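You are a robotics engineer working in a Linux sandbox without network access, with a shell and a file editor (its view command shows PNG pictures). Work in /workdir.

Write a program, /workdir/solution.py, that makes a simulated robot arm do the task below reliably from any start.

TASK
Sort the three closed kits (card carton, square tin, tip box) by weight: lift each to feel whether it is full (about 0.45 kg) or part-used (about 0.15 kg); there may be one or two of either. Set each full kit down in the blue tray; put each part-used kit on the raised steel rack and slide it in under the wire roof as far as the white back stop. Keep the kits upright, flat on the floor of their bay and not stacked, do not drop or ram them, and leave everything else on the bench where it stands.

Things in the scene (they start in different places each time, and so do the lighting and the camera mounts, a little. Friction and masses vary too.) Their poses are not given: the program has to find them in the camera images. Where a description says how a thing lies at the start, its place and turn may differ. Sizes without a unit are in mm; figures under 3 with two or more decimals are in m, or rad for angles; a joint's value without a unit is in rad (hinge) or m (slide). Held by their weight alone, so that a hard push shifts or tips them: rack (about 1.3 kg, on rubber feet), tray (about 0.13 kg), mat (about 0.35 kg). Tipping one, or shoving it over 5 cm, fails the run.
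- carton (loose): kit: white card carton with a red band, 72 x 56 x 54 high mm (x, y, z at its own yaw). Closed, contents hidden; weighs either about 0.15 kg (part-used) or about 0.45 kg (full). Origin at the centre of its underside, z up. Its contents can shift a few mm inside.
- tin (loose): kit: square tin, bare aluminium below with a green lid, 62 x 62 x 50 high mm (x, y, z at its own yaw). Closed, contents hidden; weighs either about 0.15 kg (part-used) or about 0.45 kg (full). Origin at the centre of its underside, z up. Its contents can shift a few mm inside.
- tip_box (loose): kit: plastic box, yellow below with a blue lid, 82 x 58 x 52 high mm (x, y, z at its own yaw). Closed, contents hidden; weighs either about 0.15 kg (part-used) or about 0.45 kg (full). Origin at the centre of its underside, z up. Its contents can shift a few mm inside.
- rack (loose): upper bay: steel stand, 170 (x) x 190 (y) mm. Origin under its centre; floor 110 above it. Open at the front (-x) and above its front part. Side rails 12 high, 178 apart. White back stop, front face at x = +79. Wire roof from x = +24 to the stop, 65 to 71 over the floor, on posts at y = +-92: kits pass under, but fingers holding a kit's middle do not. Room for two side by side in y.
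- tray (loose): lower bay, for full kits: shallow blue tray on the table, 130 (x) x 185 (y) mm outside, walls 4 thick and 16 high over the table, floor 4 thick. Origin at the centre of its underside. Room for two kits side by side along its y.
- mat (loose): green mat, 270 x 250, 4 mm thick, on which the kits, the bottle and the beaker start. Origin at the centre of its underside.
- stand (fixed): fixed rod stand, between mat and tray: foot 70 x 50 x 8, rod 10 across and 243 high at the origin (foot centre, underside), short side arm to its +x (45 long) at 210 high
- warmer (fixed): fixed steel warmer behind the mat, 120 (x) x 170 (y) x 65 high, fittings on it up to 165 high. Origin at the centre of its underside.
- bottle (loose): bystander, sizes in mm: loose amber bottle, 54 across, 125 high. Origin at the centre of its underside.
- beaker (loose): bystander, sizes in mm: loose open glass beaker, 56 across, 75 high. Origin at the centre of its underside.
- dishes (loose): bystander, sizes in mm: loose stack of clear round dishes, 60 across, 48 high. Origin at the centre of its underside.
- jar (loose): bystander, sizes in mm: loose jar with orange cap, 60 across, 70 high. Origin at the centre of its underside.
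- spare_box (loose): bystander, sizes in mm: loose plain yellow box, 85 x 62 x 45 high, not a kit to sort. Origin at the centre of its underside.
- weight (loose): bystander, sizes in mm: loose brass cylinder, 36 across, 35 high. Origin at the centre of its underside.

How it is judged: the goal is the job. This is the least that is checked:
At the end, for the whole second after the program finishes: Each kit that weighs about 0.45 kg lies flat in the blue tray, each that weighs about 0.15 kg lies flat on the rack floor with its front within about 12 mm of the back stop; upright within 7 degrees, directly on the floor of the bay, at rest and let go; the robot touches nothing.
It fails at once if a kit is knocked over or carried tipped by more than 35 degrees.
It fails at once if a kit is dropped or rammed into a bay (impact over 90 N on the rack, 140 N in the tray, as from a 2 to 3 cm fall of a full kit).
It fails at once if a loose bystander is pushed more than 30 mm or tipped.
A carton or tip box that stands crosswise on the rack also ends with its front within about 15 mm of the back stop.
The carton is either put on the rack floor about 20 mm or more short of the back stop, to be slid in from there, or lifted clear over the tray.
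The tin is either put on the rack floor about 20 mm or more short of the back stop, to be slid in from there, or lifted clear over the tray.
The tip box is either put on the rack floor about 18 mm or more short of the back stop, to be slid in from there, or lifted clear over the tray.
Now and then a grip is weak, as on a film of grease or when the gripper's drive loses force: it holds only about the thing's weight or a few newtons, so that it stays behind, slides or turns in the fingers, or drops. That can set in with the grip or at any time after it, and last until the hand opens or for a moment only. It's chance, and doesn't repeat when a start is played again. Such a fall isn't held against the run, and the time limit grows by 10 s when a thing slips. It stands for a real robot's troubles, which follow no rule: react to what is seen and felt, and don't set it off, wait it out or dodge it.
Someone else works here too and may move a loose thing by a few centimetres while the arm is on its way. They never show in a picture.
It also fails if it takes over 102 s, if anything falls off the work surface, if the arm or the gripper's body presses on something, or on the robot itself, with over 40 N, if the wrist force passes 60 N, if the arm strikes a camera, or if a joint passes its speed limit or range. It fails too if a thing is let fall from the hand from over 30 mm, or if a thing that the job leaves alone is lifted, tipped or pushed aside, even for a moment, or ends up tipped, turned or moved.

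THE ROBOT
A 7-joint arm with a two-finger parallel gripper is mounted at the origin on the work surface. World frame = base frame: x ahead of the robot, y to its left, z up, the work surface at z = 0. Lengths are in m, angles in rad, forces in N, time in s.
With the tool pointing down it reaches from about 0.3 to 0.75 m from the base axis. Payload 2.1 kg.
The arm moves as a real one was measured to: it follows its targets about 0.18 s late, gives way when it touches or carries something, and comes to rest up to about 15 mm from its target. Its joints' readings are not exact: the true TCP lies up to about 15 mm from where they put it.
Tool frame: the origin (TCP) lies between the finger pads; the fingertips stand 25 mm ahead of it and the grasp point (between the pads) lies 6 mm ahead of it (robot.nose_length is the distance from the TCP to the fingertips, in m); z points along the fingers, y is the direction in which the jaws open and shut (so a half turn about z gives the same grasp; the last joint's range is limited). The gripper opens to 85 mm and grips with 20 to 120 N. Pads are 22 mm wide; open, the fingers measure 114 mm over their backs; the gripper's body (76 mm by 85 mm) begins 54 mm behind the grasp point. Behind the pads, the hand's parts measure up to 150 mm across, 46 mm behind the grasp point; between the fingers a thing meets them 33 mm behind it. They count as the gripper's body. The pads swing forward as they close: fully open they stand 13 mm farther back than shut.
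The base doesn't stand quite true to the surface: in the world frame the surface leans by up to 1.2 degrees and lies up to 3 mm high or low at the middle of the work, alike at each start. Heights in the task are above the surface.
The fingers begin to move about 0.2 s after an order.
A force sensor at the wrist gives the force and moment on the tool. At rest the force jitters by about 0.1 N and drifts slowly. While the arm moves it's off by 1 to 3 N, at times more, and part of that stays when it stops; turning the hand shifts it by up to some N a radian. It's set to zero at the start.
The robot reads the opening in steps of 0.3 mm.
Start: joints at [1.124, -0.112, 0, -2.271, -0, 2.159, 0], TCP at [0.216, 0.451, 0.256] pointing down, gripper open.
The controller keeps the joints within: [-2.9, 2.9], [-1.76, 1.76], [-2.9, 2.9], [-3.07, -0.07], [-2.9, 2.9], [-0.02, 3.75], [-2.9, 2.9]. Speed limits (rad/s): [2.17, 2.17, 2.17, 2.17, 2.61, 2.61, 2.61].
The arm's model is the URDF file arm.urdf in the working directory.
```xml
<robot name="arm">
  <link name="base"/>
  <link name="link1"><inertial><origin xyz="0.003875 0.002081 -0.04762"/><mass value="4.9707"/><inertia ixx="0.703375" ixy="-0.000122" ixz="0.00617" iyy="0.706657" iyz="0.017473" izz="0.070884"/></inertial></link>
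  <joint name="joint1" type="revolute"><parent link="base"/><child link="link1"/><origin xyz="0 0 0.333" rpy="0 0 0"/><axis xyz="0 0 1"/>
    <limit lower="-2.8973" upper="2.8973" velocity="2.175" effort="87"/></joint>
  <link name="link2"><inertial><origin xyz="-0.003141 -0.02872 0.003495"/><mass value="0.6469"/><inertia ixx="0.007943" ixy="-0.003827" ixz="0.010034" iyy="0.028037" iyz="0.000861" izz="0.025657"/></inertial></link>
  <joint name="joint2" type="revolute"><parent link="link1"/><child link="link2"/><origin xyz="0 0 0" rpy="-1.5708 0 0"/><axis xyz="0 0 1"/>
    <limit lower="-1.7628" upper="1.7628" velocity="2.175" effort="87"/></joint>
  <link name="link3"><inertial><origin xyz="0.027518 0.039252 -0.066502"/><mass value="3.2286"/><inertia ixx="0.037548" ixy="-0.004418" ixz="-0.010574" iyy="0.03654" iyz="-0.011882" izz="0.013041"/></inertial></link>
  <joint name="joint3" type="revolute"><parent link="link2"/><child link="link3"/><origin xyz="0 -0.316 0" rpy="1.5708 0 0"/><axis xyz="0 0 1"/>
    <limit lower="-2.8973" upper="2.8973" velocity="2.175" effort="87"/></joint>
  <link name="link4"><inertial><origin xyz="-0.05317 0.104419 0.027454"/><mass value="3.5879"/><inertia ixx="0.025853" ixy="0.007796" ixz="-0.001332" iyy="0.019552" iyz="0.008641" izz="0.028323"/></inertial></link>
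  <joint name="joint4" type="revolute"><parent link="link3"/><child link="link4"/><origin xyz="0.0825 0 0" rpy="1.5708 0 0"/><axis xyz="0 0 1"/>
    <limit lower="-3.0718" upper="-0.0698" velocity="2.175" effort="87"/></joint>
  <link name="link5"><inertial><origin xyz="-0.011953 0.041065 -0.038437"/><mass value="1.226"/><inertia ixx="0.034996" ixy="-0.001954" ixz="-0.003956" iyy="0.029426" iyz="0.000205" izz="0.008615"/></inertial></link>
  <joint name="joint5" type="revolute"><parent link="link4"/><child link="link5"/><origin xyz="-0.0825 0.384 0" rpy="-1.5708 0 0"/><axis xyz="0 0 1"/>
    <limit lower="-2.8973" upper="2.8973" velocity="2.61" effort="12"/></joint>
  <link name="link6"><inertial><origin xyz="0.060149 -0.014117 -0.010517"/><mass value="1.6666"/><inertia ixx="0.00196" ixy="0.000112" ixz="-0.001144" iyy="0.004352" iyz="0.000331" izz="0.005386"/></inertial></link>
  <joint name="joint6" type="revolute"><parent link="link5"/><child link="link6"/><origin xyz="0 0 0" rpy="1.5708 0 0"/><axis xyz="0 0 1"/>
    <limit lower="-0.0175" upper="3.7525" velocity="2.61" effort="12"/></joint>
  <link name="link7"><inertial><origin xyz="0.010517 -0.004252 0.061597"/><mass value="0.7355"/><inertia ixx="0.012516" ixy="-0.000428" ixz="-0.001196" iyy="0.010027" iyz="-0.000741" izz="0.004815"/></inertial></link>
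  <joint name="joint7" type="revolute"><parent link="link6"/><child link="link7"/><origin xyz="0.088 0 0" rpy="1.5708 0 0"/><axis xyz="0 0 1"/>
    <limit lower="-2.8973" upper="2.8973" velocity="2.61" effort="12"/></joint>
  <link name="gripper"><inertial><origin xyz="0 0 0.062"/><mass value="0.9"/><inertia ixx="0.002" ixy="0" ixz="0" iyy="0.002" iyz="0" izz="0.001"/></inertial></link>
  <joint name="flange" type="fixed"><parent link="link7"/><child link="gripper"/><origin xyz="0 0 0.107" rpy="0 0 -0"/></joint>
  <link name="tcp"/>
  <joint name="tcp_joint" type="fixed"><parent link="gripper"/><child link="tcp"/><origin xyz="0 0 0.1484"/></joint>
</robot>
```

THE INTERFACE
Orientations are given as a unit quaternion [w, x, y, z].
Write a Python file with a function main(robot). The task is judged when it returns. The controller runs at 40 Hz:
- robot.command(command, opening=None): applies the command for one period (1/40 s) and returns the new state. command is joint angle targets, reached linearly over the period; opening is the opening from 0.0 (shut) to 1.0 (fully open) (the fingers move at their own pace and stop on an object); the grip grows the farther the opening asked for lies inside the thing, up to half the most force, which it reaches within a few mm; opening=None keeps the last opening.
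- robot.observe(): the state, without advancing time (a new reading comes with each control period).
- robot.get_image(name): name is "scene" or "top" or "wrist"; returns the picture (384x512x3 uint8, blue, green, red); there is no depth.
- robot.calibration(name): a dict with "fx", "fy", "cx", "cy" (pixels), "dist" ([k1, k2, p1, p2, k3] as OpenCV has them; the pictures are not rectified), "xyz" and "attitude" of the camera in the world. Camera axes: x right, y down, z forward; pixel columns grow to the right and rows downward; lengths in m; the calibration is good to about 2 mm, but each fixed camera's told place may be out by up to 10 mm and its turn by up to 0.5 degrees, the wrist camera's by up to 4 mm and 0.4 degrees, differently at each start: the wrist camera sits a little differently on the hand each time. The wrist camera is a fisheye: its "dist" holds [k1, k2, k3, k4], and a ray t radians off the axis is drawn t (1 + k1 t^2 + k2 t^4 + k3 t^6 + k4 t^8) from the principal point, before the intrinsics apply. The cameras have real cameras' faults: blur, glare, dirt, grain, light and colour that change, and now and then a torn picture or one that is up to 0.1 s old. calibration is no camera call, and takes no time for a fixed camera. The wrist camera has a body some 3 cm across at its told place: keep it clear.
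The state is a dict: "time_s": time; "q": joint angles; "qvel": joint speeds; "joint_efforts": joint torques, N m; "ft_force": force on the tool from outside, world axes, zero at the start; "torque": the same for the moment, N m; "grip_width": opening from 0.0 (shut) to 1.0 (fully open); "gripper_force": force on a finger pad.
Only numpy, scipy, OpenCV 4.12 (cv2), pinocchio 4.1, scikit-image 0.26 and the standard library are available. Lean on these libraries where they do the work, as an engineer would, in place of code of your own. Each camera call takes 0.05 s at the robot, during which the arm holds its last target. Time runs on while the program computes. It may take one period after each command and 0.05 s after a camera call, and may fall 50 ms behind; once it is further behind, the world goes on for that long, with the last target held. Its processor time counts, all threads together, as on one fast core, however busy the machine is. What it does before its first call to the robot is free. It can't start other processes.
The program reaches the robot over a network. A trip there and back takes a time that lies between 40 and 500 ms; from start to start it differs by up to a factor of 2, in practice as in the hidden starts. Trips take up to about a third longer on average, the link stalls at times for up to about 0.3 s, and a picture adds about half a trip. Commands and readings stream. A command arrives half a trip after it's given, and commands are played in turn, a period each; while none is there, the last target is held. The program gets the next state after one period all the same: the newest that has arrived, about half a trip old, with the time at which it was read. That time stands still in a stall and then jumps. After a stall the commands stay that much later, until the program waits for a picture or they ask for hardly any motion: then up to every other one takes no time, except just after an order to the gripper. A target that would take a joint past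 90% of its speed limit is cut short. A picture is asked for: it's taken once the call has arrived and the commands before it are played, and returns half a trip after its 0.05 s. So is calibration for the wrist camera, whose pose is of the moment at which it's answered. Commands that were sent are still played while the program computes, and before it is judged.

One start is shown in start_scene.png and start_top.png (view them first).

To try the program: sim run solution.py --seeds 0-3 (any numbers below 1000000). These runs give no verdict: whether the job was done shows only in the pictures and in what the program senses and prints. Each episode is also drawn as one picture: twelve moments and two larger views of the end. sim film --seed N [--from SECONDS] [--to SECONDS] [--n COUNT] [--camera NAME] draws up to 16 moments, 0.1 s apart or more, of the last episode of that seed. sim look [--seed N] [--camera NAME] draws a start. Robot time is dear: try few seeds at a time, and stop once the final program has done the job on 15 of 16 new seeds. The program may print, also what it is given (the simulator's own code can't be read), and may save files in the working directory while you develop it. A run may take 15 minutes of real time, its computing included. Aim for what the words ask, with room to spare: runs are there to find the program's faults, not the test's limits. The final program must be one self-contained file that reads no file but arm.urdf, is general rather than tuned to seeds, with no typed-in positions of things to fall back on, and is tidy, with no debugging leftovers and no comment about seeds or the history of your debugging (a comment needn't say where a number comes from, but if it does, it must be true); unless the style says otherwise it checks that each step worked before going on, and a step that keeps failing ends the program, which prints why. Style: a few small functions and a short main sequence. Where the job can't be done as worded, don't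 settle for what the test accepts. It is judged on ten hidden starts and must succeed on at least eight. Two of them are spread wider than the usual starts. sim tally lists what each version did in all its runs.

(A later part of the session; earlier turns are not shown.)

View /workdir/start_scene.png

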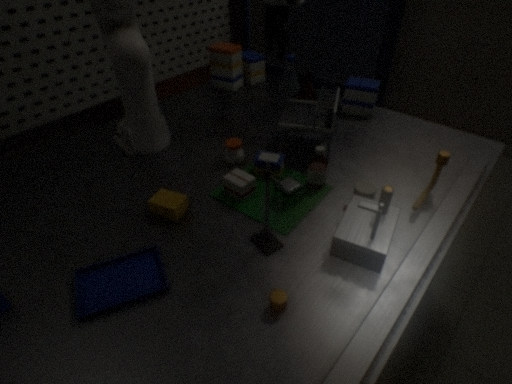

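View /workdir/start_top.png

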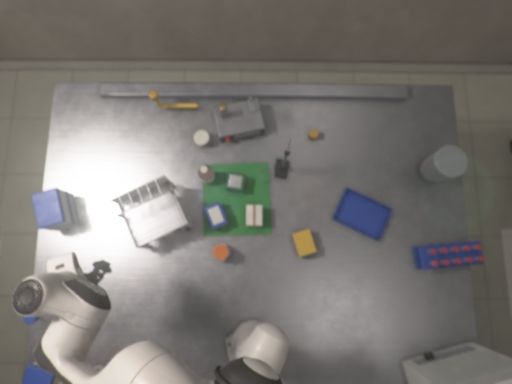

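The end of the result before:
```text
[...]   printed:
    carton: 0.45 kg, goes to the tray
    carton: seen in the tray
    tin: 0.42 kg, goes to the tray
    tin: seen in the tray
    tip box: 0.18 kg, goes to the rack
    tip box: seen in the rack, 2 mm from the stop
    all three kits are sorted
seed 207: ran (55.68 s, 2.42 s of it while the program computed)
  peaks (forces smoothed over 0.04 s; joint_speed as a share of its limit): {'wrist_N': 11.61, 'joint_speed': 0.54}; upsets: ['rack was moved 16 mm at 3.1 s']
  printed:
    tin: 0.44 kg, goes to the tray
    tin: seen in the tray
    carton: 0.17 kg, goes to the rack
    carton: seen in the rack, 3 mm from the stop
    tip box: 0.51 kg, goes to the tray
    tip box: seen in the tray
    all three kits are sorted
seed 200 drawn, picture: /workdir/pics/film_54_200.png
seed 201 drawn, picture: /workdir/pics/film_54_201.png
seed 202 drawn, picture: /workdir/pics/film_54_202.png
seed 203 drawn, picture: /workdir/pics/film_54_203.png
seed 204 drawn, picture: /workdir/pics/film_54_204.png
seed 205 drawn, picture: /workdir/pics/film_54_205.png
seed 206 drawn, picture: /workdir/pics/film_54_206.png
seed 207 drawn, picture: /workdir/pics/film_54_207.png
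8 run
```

```bash
cd /workdir && sim run solution.py --seeds 208-215
```

```text
seed 208: ran (64.22 s, 2.82 s of it while the program computed)
  peaks (forces smoothed over 0.04 s; joint_speed as a share of its limit): {'wrist_N': 11.32, 'joint_speed': 0.54}
  printed:
    carton: 0.18 kg, goes to the rack
    carton: seen in the rack, 2 mm from the stop
    tip box: 0.51 kg, goes to the tray
    tip box: seen in the tray
    tin: 0.18 kg, goes to the rack
    tin: seen in the rack, 1 mm from the stop
    all three kits are sorted
seed 209: ran (58.78 s, 2.51 s of it while the program computed)
  peaks (forces smoothed over 0.04 s; joint_speed as a share of its limit): {'wrist_N': 8.68, 'joint_speed': 0.54}
  printed:
    tin: 0.45 kg, goes to the tray
    tin: seen in the tray
    carton: 0.53 kg, goes to the tray
    carton: seen in the tray
    tip box: 0.15 kg, goes to the rack
    tip box: seen in the rack, 0 mm from the stop
    all three kits are sorted
seed 210: ran (66.87 s, 2.92 s of it while the program computed)
  peaks (forces smoothed over 0.04 s; joint_speed as a share of its limit): {'wrist_N': 9.41, 'joint_speed': 0.54}; upsets: ['rack was moved 23 mm at 15.8 s']
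  printed:
    tin: 0.19 kg, goes to the rack
    tin: seen in the rack, 0 mm from the stop
    carton: 0.16 kg, goes to the rack
    carton: seen in the rack, 0 mm from the stop
    tip box: 0.45 kg, goes to the tray
    tip box: seen in the tray
    all three kits are sorted
seed 211: ran (63.64 s, 3.02 s of it while the program computed)
  peaks (forces smoothed over 0.04 s; joint_speed as a share of its limit): {'wrist_N': 7.74, 'joint_speed': 0.54}; upsets: ['rack was moved 22 mm at 13.7 s']
  printed:
    tin: 0.18 kg, goes to the rack
    tin: seen in the rack, 3 mm from the stop
    carton: 0.17 kg, goes to the rack
    carton: seen in the rack, 3 mm from the stop
    tip box: 0.46 kg, goes to the tray
    tip box: seen in the tray
    all three kits are sorted
seed 212: ran (72.84 s, 2.87 s of it while the program computed)
  peaks (forces smoothed over 0.04 s; joint_speed as a share of its limit): {'wrist_N': 8.23, 'joint_speed': 0.54}
  printed:
    carton: 0.49 kg, goes to the tray
    carton: seen in the tray
    tin: 0.16 kg, goes to the rack
    tin: seen in the rack, 1 mm from the stop
    tip box: it did not come up firmly held (0.2 N felt)
    tip box: 0.17 kg, goes to the rack
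    tip box: seen in the rack, 0 mm from the stop
    all three kits are sorted
seed 213: ran (83.8 s, 4.14 s of it while the program computed)
  peaks (forces smoothed over 0.04 s; joint_speed as a share of its limit): {'wrist_N': 16.85, 'joint_speed': 0.58}
  printed:
    tip box: it did not come up firmly held (1.7 N felt)
    tip box: 0.13 kg, goes to the rack
    tip box: seen in the rack, 0 mm from the stop
    tin: it did not come up firmly held (2.5 N felt)
    tin: 0.44 kg, goes to the tray
    tin: seen in the tray
    carton: 0.14 kg, goes to the rack
    carton: seen in the rack, -1 mm from the stop
    all three kits are sorted
seed 214: ran (73.7 s, 3.85 s of it while the program computed)
  peaks (forces smoothed over 0.04 s; joint_speed as a share of its limit): {'wrist_N': 8.81, 'joint_speed': 0.54}; upsets: ['rack was moved 24 mm at 39.5 s']
  printed:
    tip box: it did not come up firmly held (0.3 N felt)
    tip box: 0.49 kg, goes to the tray
    tip box: seen in the tray
    carton: 0.16 kg, goes to the rack
    carton: seen in the rack, 2 mm from the stop
    tin: 0.20 kg, goes to the rack
    tin: seen in the rack, 1 mm from the stop
    all three kits are sorted
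seed 215: ran (69.3 s, 3.9 s of it while the program computed)
  peaks (forces smoothed over 0.04 s; joint_speed as a share of its limit): {'wrist_N': 8.9, 'joint_speed': 0.59}; upsets: ['rack was moved 25 mm at 13.4 s']
  printed:
    tip box: 0.16 kg, goes to the rack
    tip box: seen in the rack, 0 mm from the stop
    tin: 0.18 kg, goes to the rack
    tin: seen in the rack, 1 mm from the stop
    carton: 0.48 kg, goes to the tray
    carton: seen in the tray
    all three kits are sorted
seed 208 drawn, picture: /workdir/pics/film_62_208.png
seed 209 drawn, picture: /workdir/pics/film_62_209.png
seed 210 drawn, picture: /workdir/pics/film_62_210.png
seed 211 drawn, picture: /workdir/pics/film_62_211.png
seed 212 drawn, picture: /workdir/pics/film_62_212.png
seed 213 drawn, picture: /workdir/pics/film_62_213.png
seed 214 drawn, picture: /workdir/pics/film_62_214.png
seed 215 drawn, picture: /workdir/pics/film_62_215.png
8 run
```

```bash
cd /workdir && python - <<'E'
import cv2,glob,numpy as np
for name,seeds in (('e1',range(200,208)),('e2',range(208,216))):
    ims=[]
    for s in seeds:
        im=cv2.imread(sorted(glob.glob(f'pics/film_*_{s}.png'))[-1])[675:]
        top=cv2.resize(im[70:330,670:1130],None,fx=450/260,fy=450/260,interpolation=cv2.INTER_CUBIC)
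        x=np.hstack([im[:,130:450],top]); cv2.putText(x,str(s),(5,25),0,.8,(0,255,255),2); ims.append(x)
    cv2.imwrite(f'dev/{name}.png',np.vstack([np.hstack(ims[i:i+2]) for i in range(0,8,2)]))
E
sim tally | tail -5; awk 'length>105' solution.py; wc -l solution.py; grep -n -i -E "seed|debug|TODO|pickle|imwrite|open\(" solution.py
```

View /workdir/dev/e1.png

View /workdir/dev/e2.png

View /workdir/pics/film_62_213.png

```text
version 8, dev/try2.py: 4 runs, on seeds 5-6,8,32; peak wrist force 10 N, highest fall 3 mm, largest shift of a thing to be left alone 515 mm
version 9, solution.py: 8 runs, on seeds 100-107; peak wrist force 15 N, highest fall 3 mm, largest shift of a thing to be left alone 646 mm
version 10, dev/try.py: 4 runs, on seeds 101-102,104-105; peak wrist force 10 N, highest fall 3 mm, largest shift of a thing to be left alone 632 mm
version 11, dev/try.py: 3 runs, on seeds 101-102,104; peak wrist force 10 N, highest fall 3 mm, largest shift of a thing to be left alone 544 mm
version 12, solution.py as it stands: 16 runs, on seeds 200-215; peak wrist force 17 N, highest fall 5 mm, largest shift of a thing to be left alone 597 mm
933 solution.py
```

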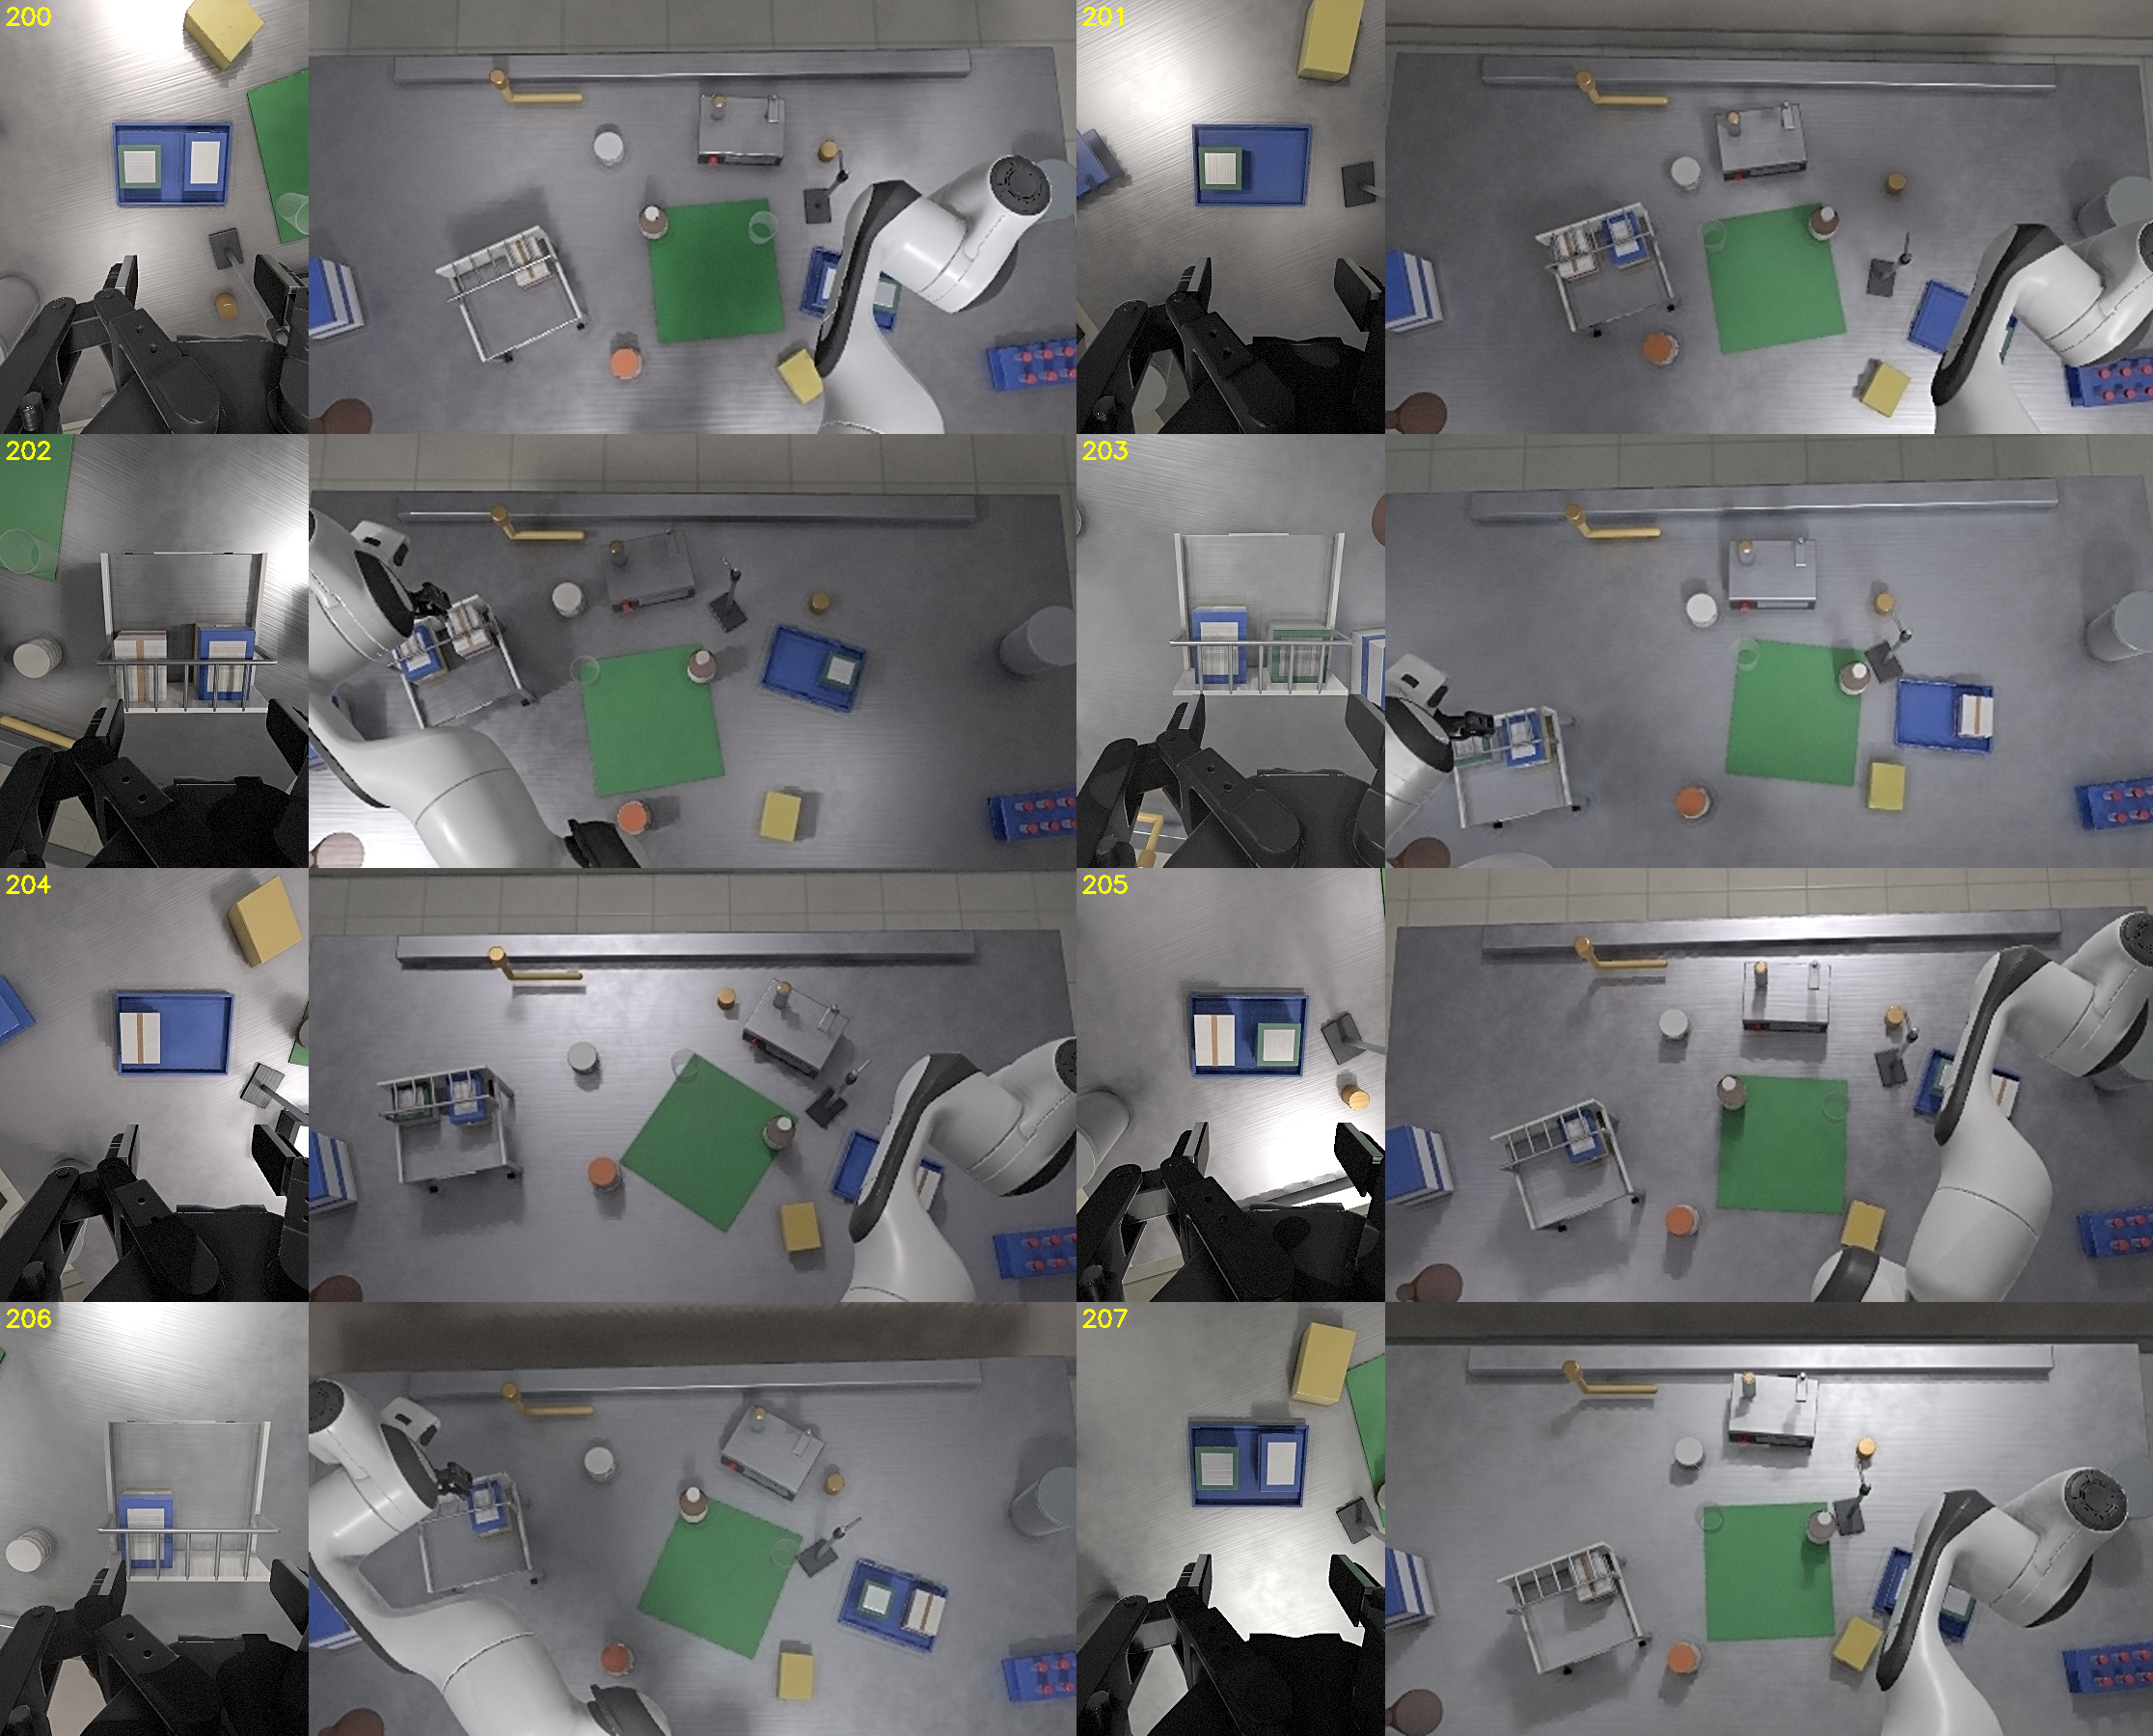

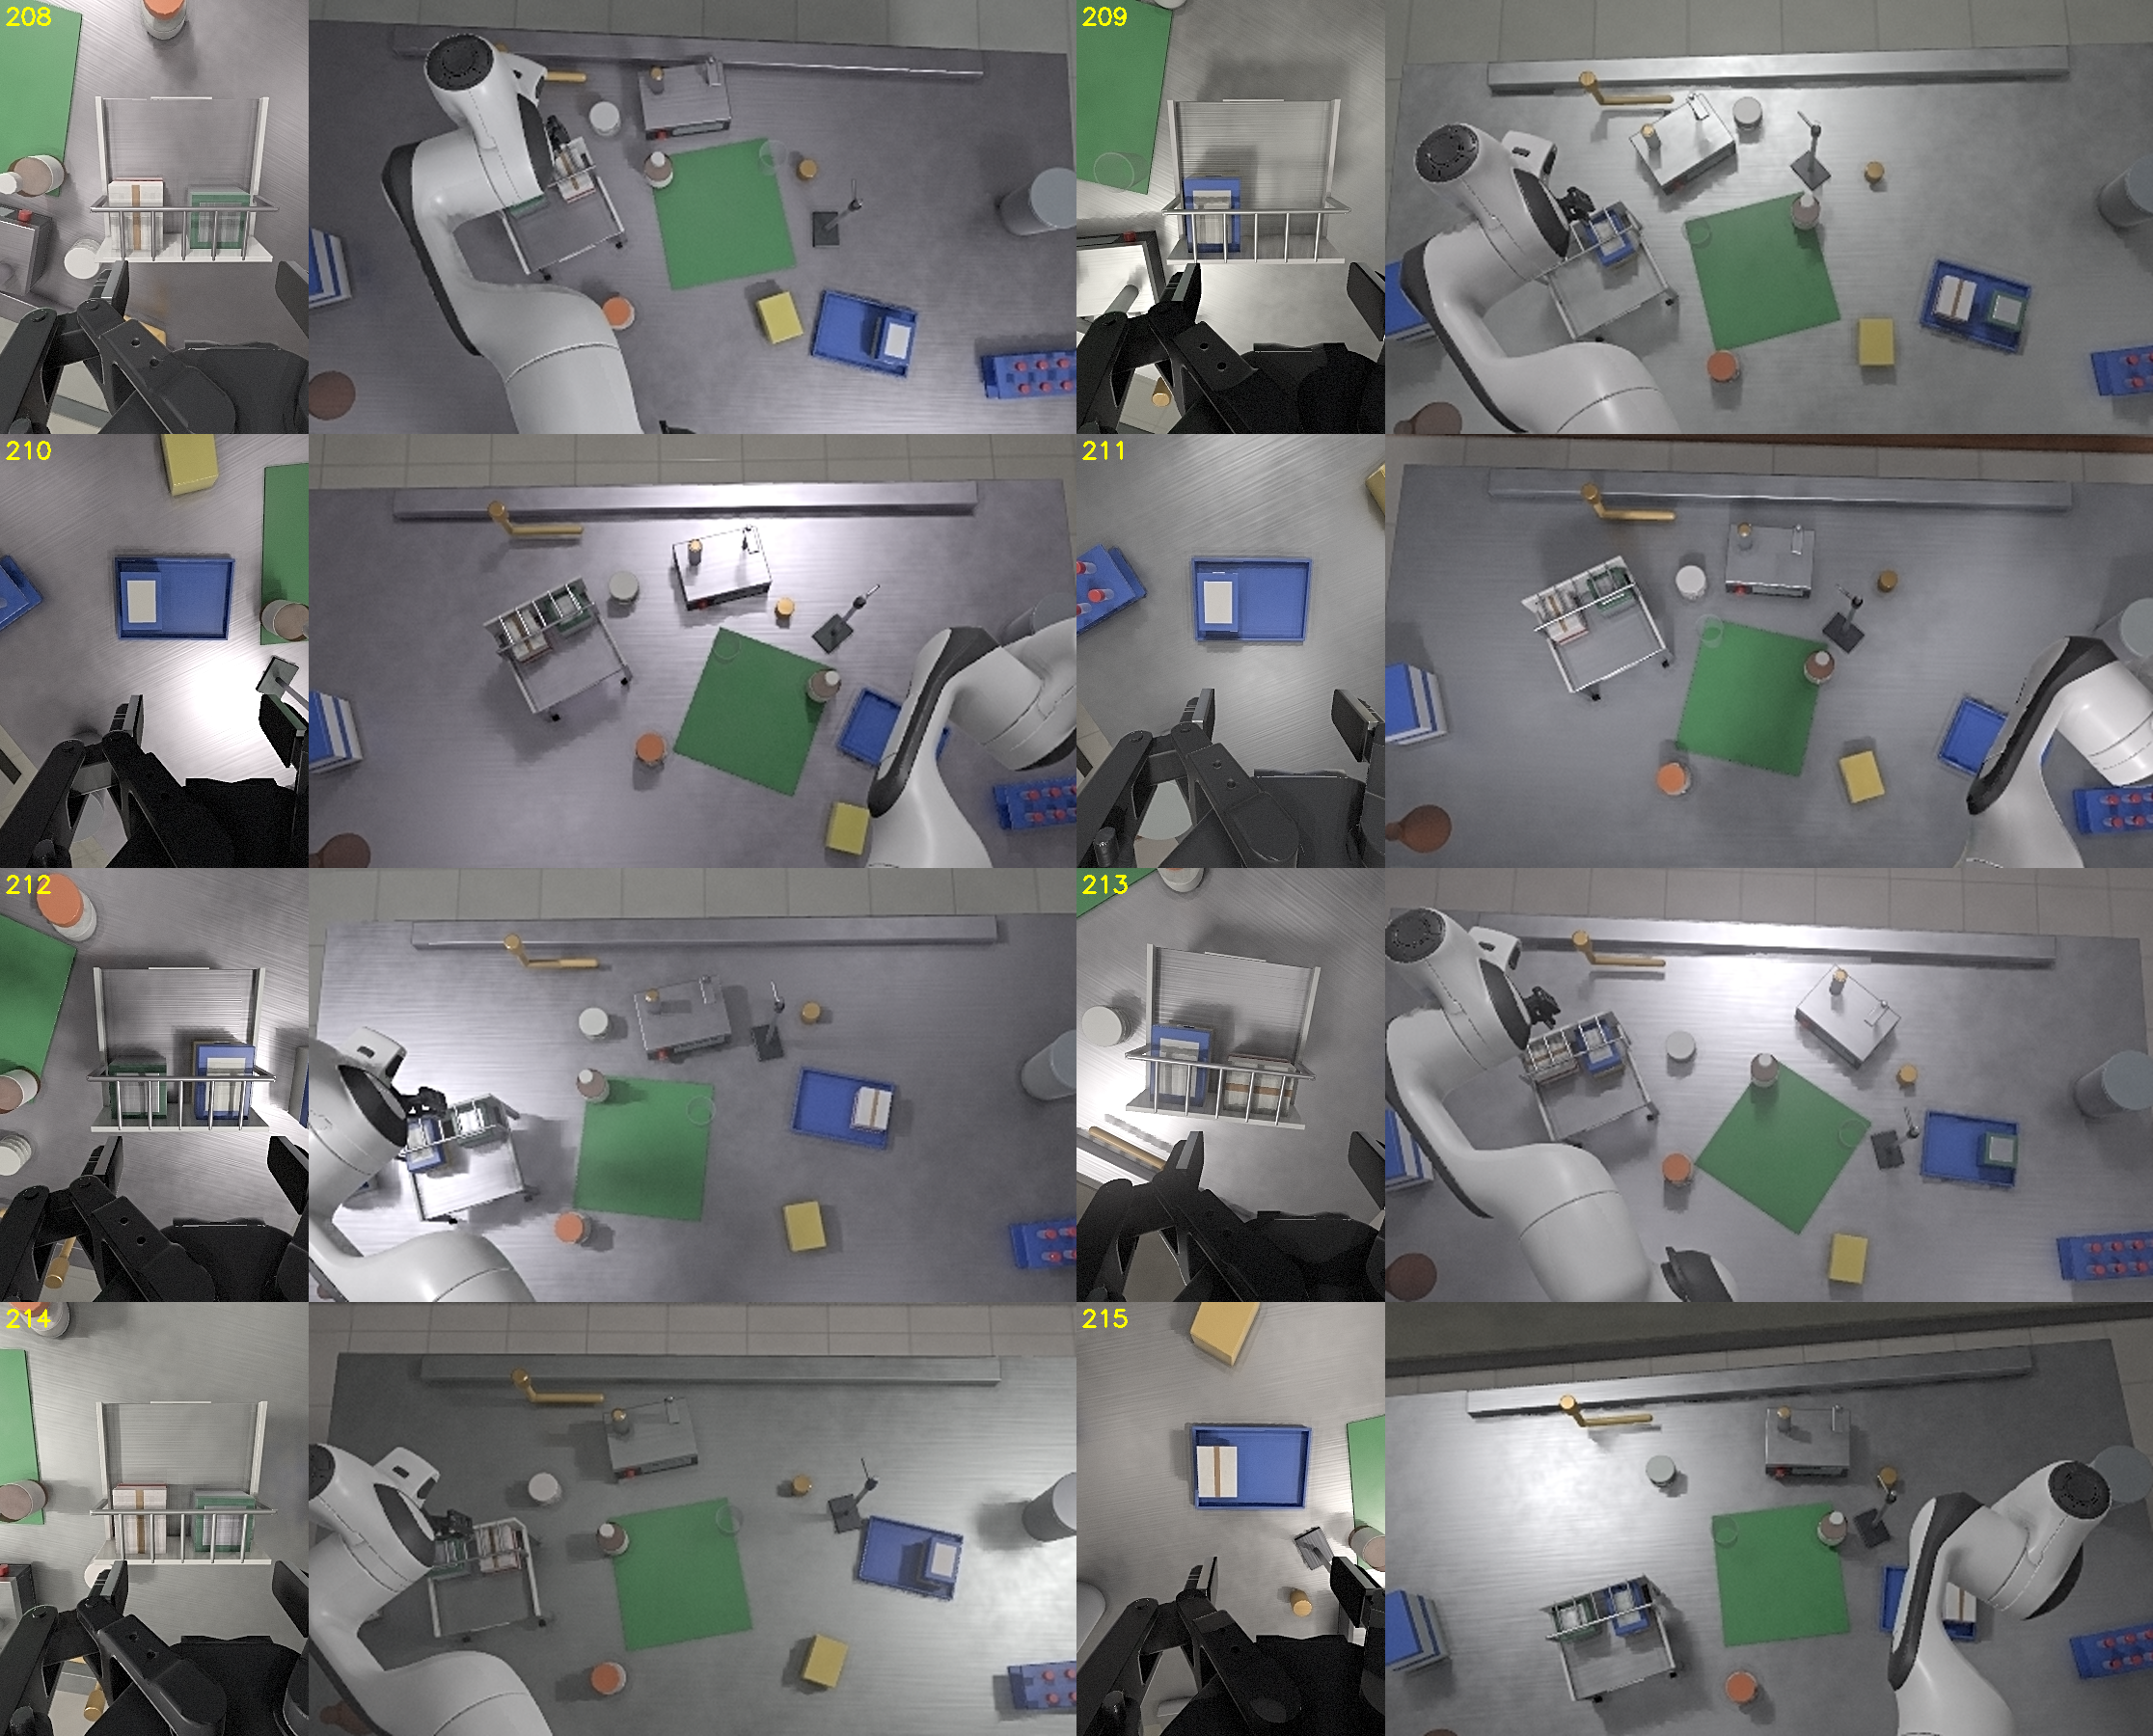

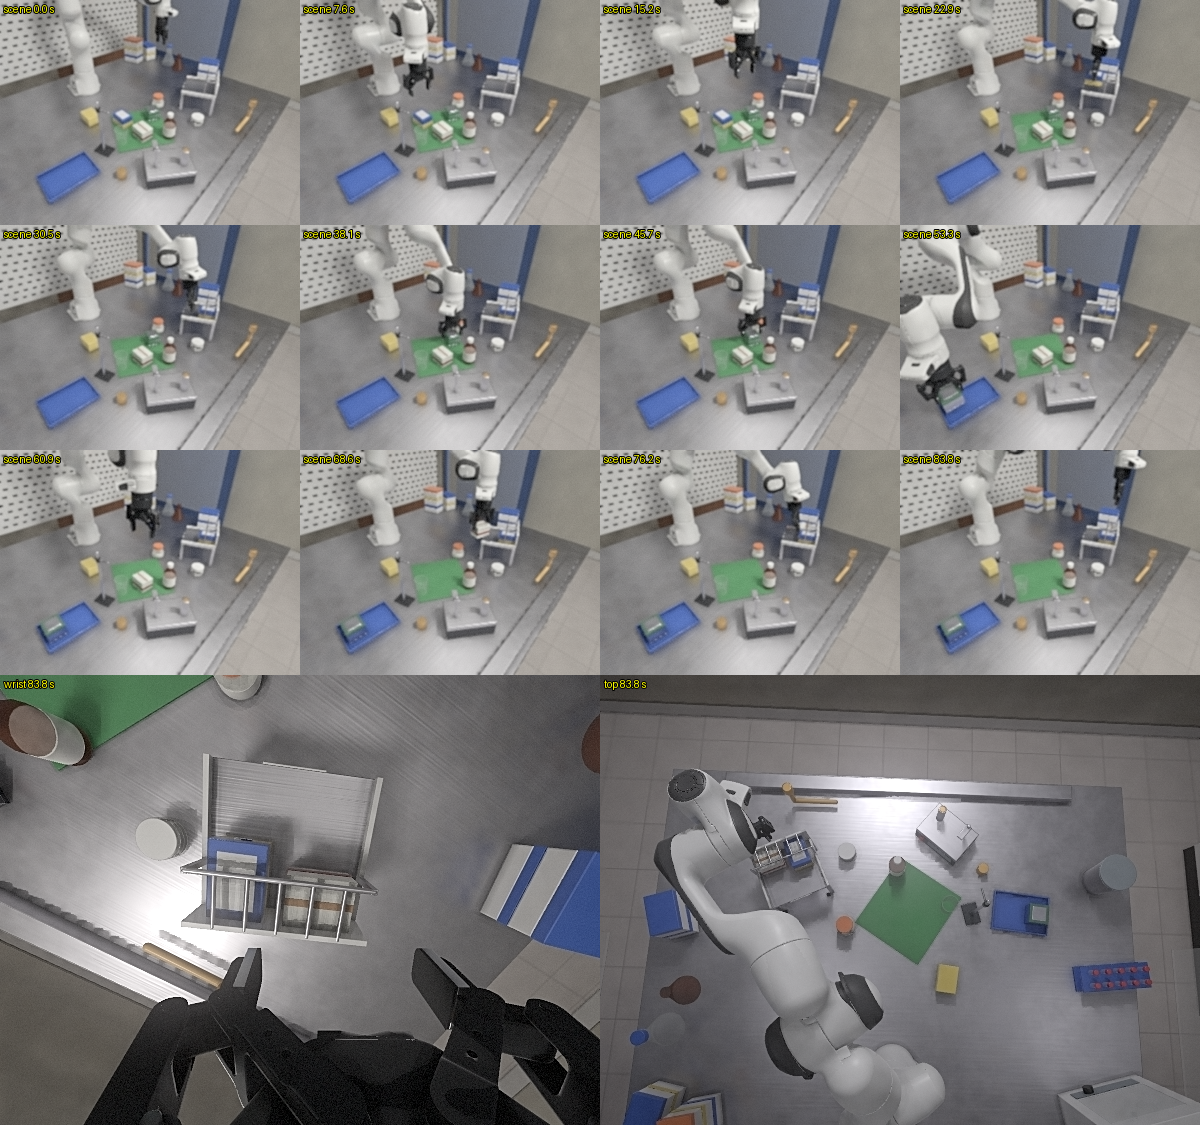

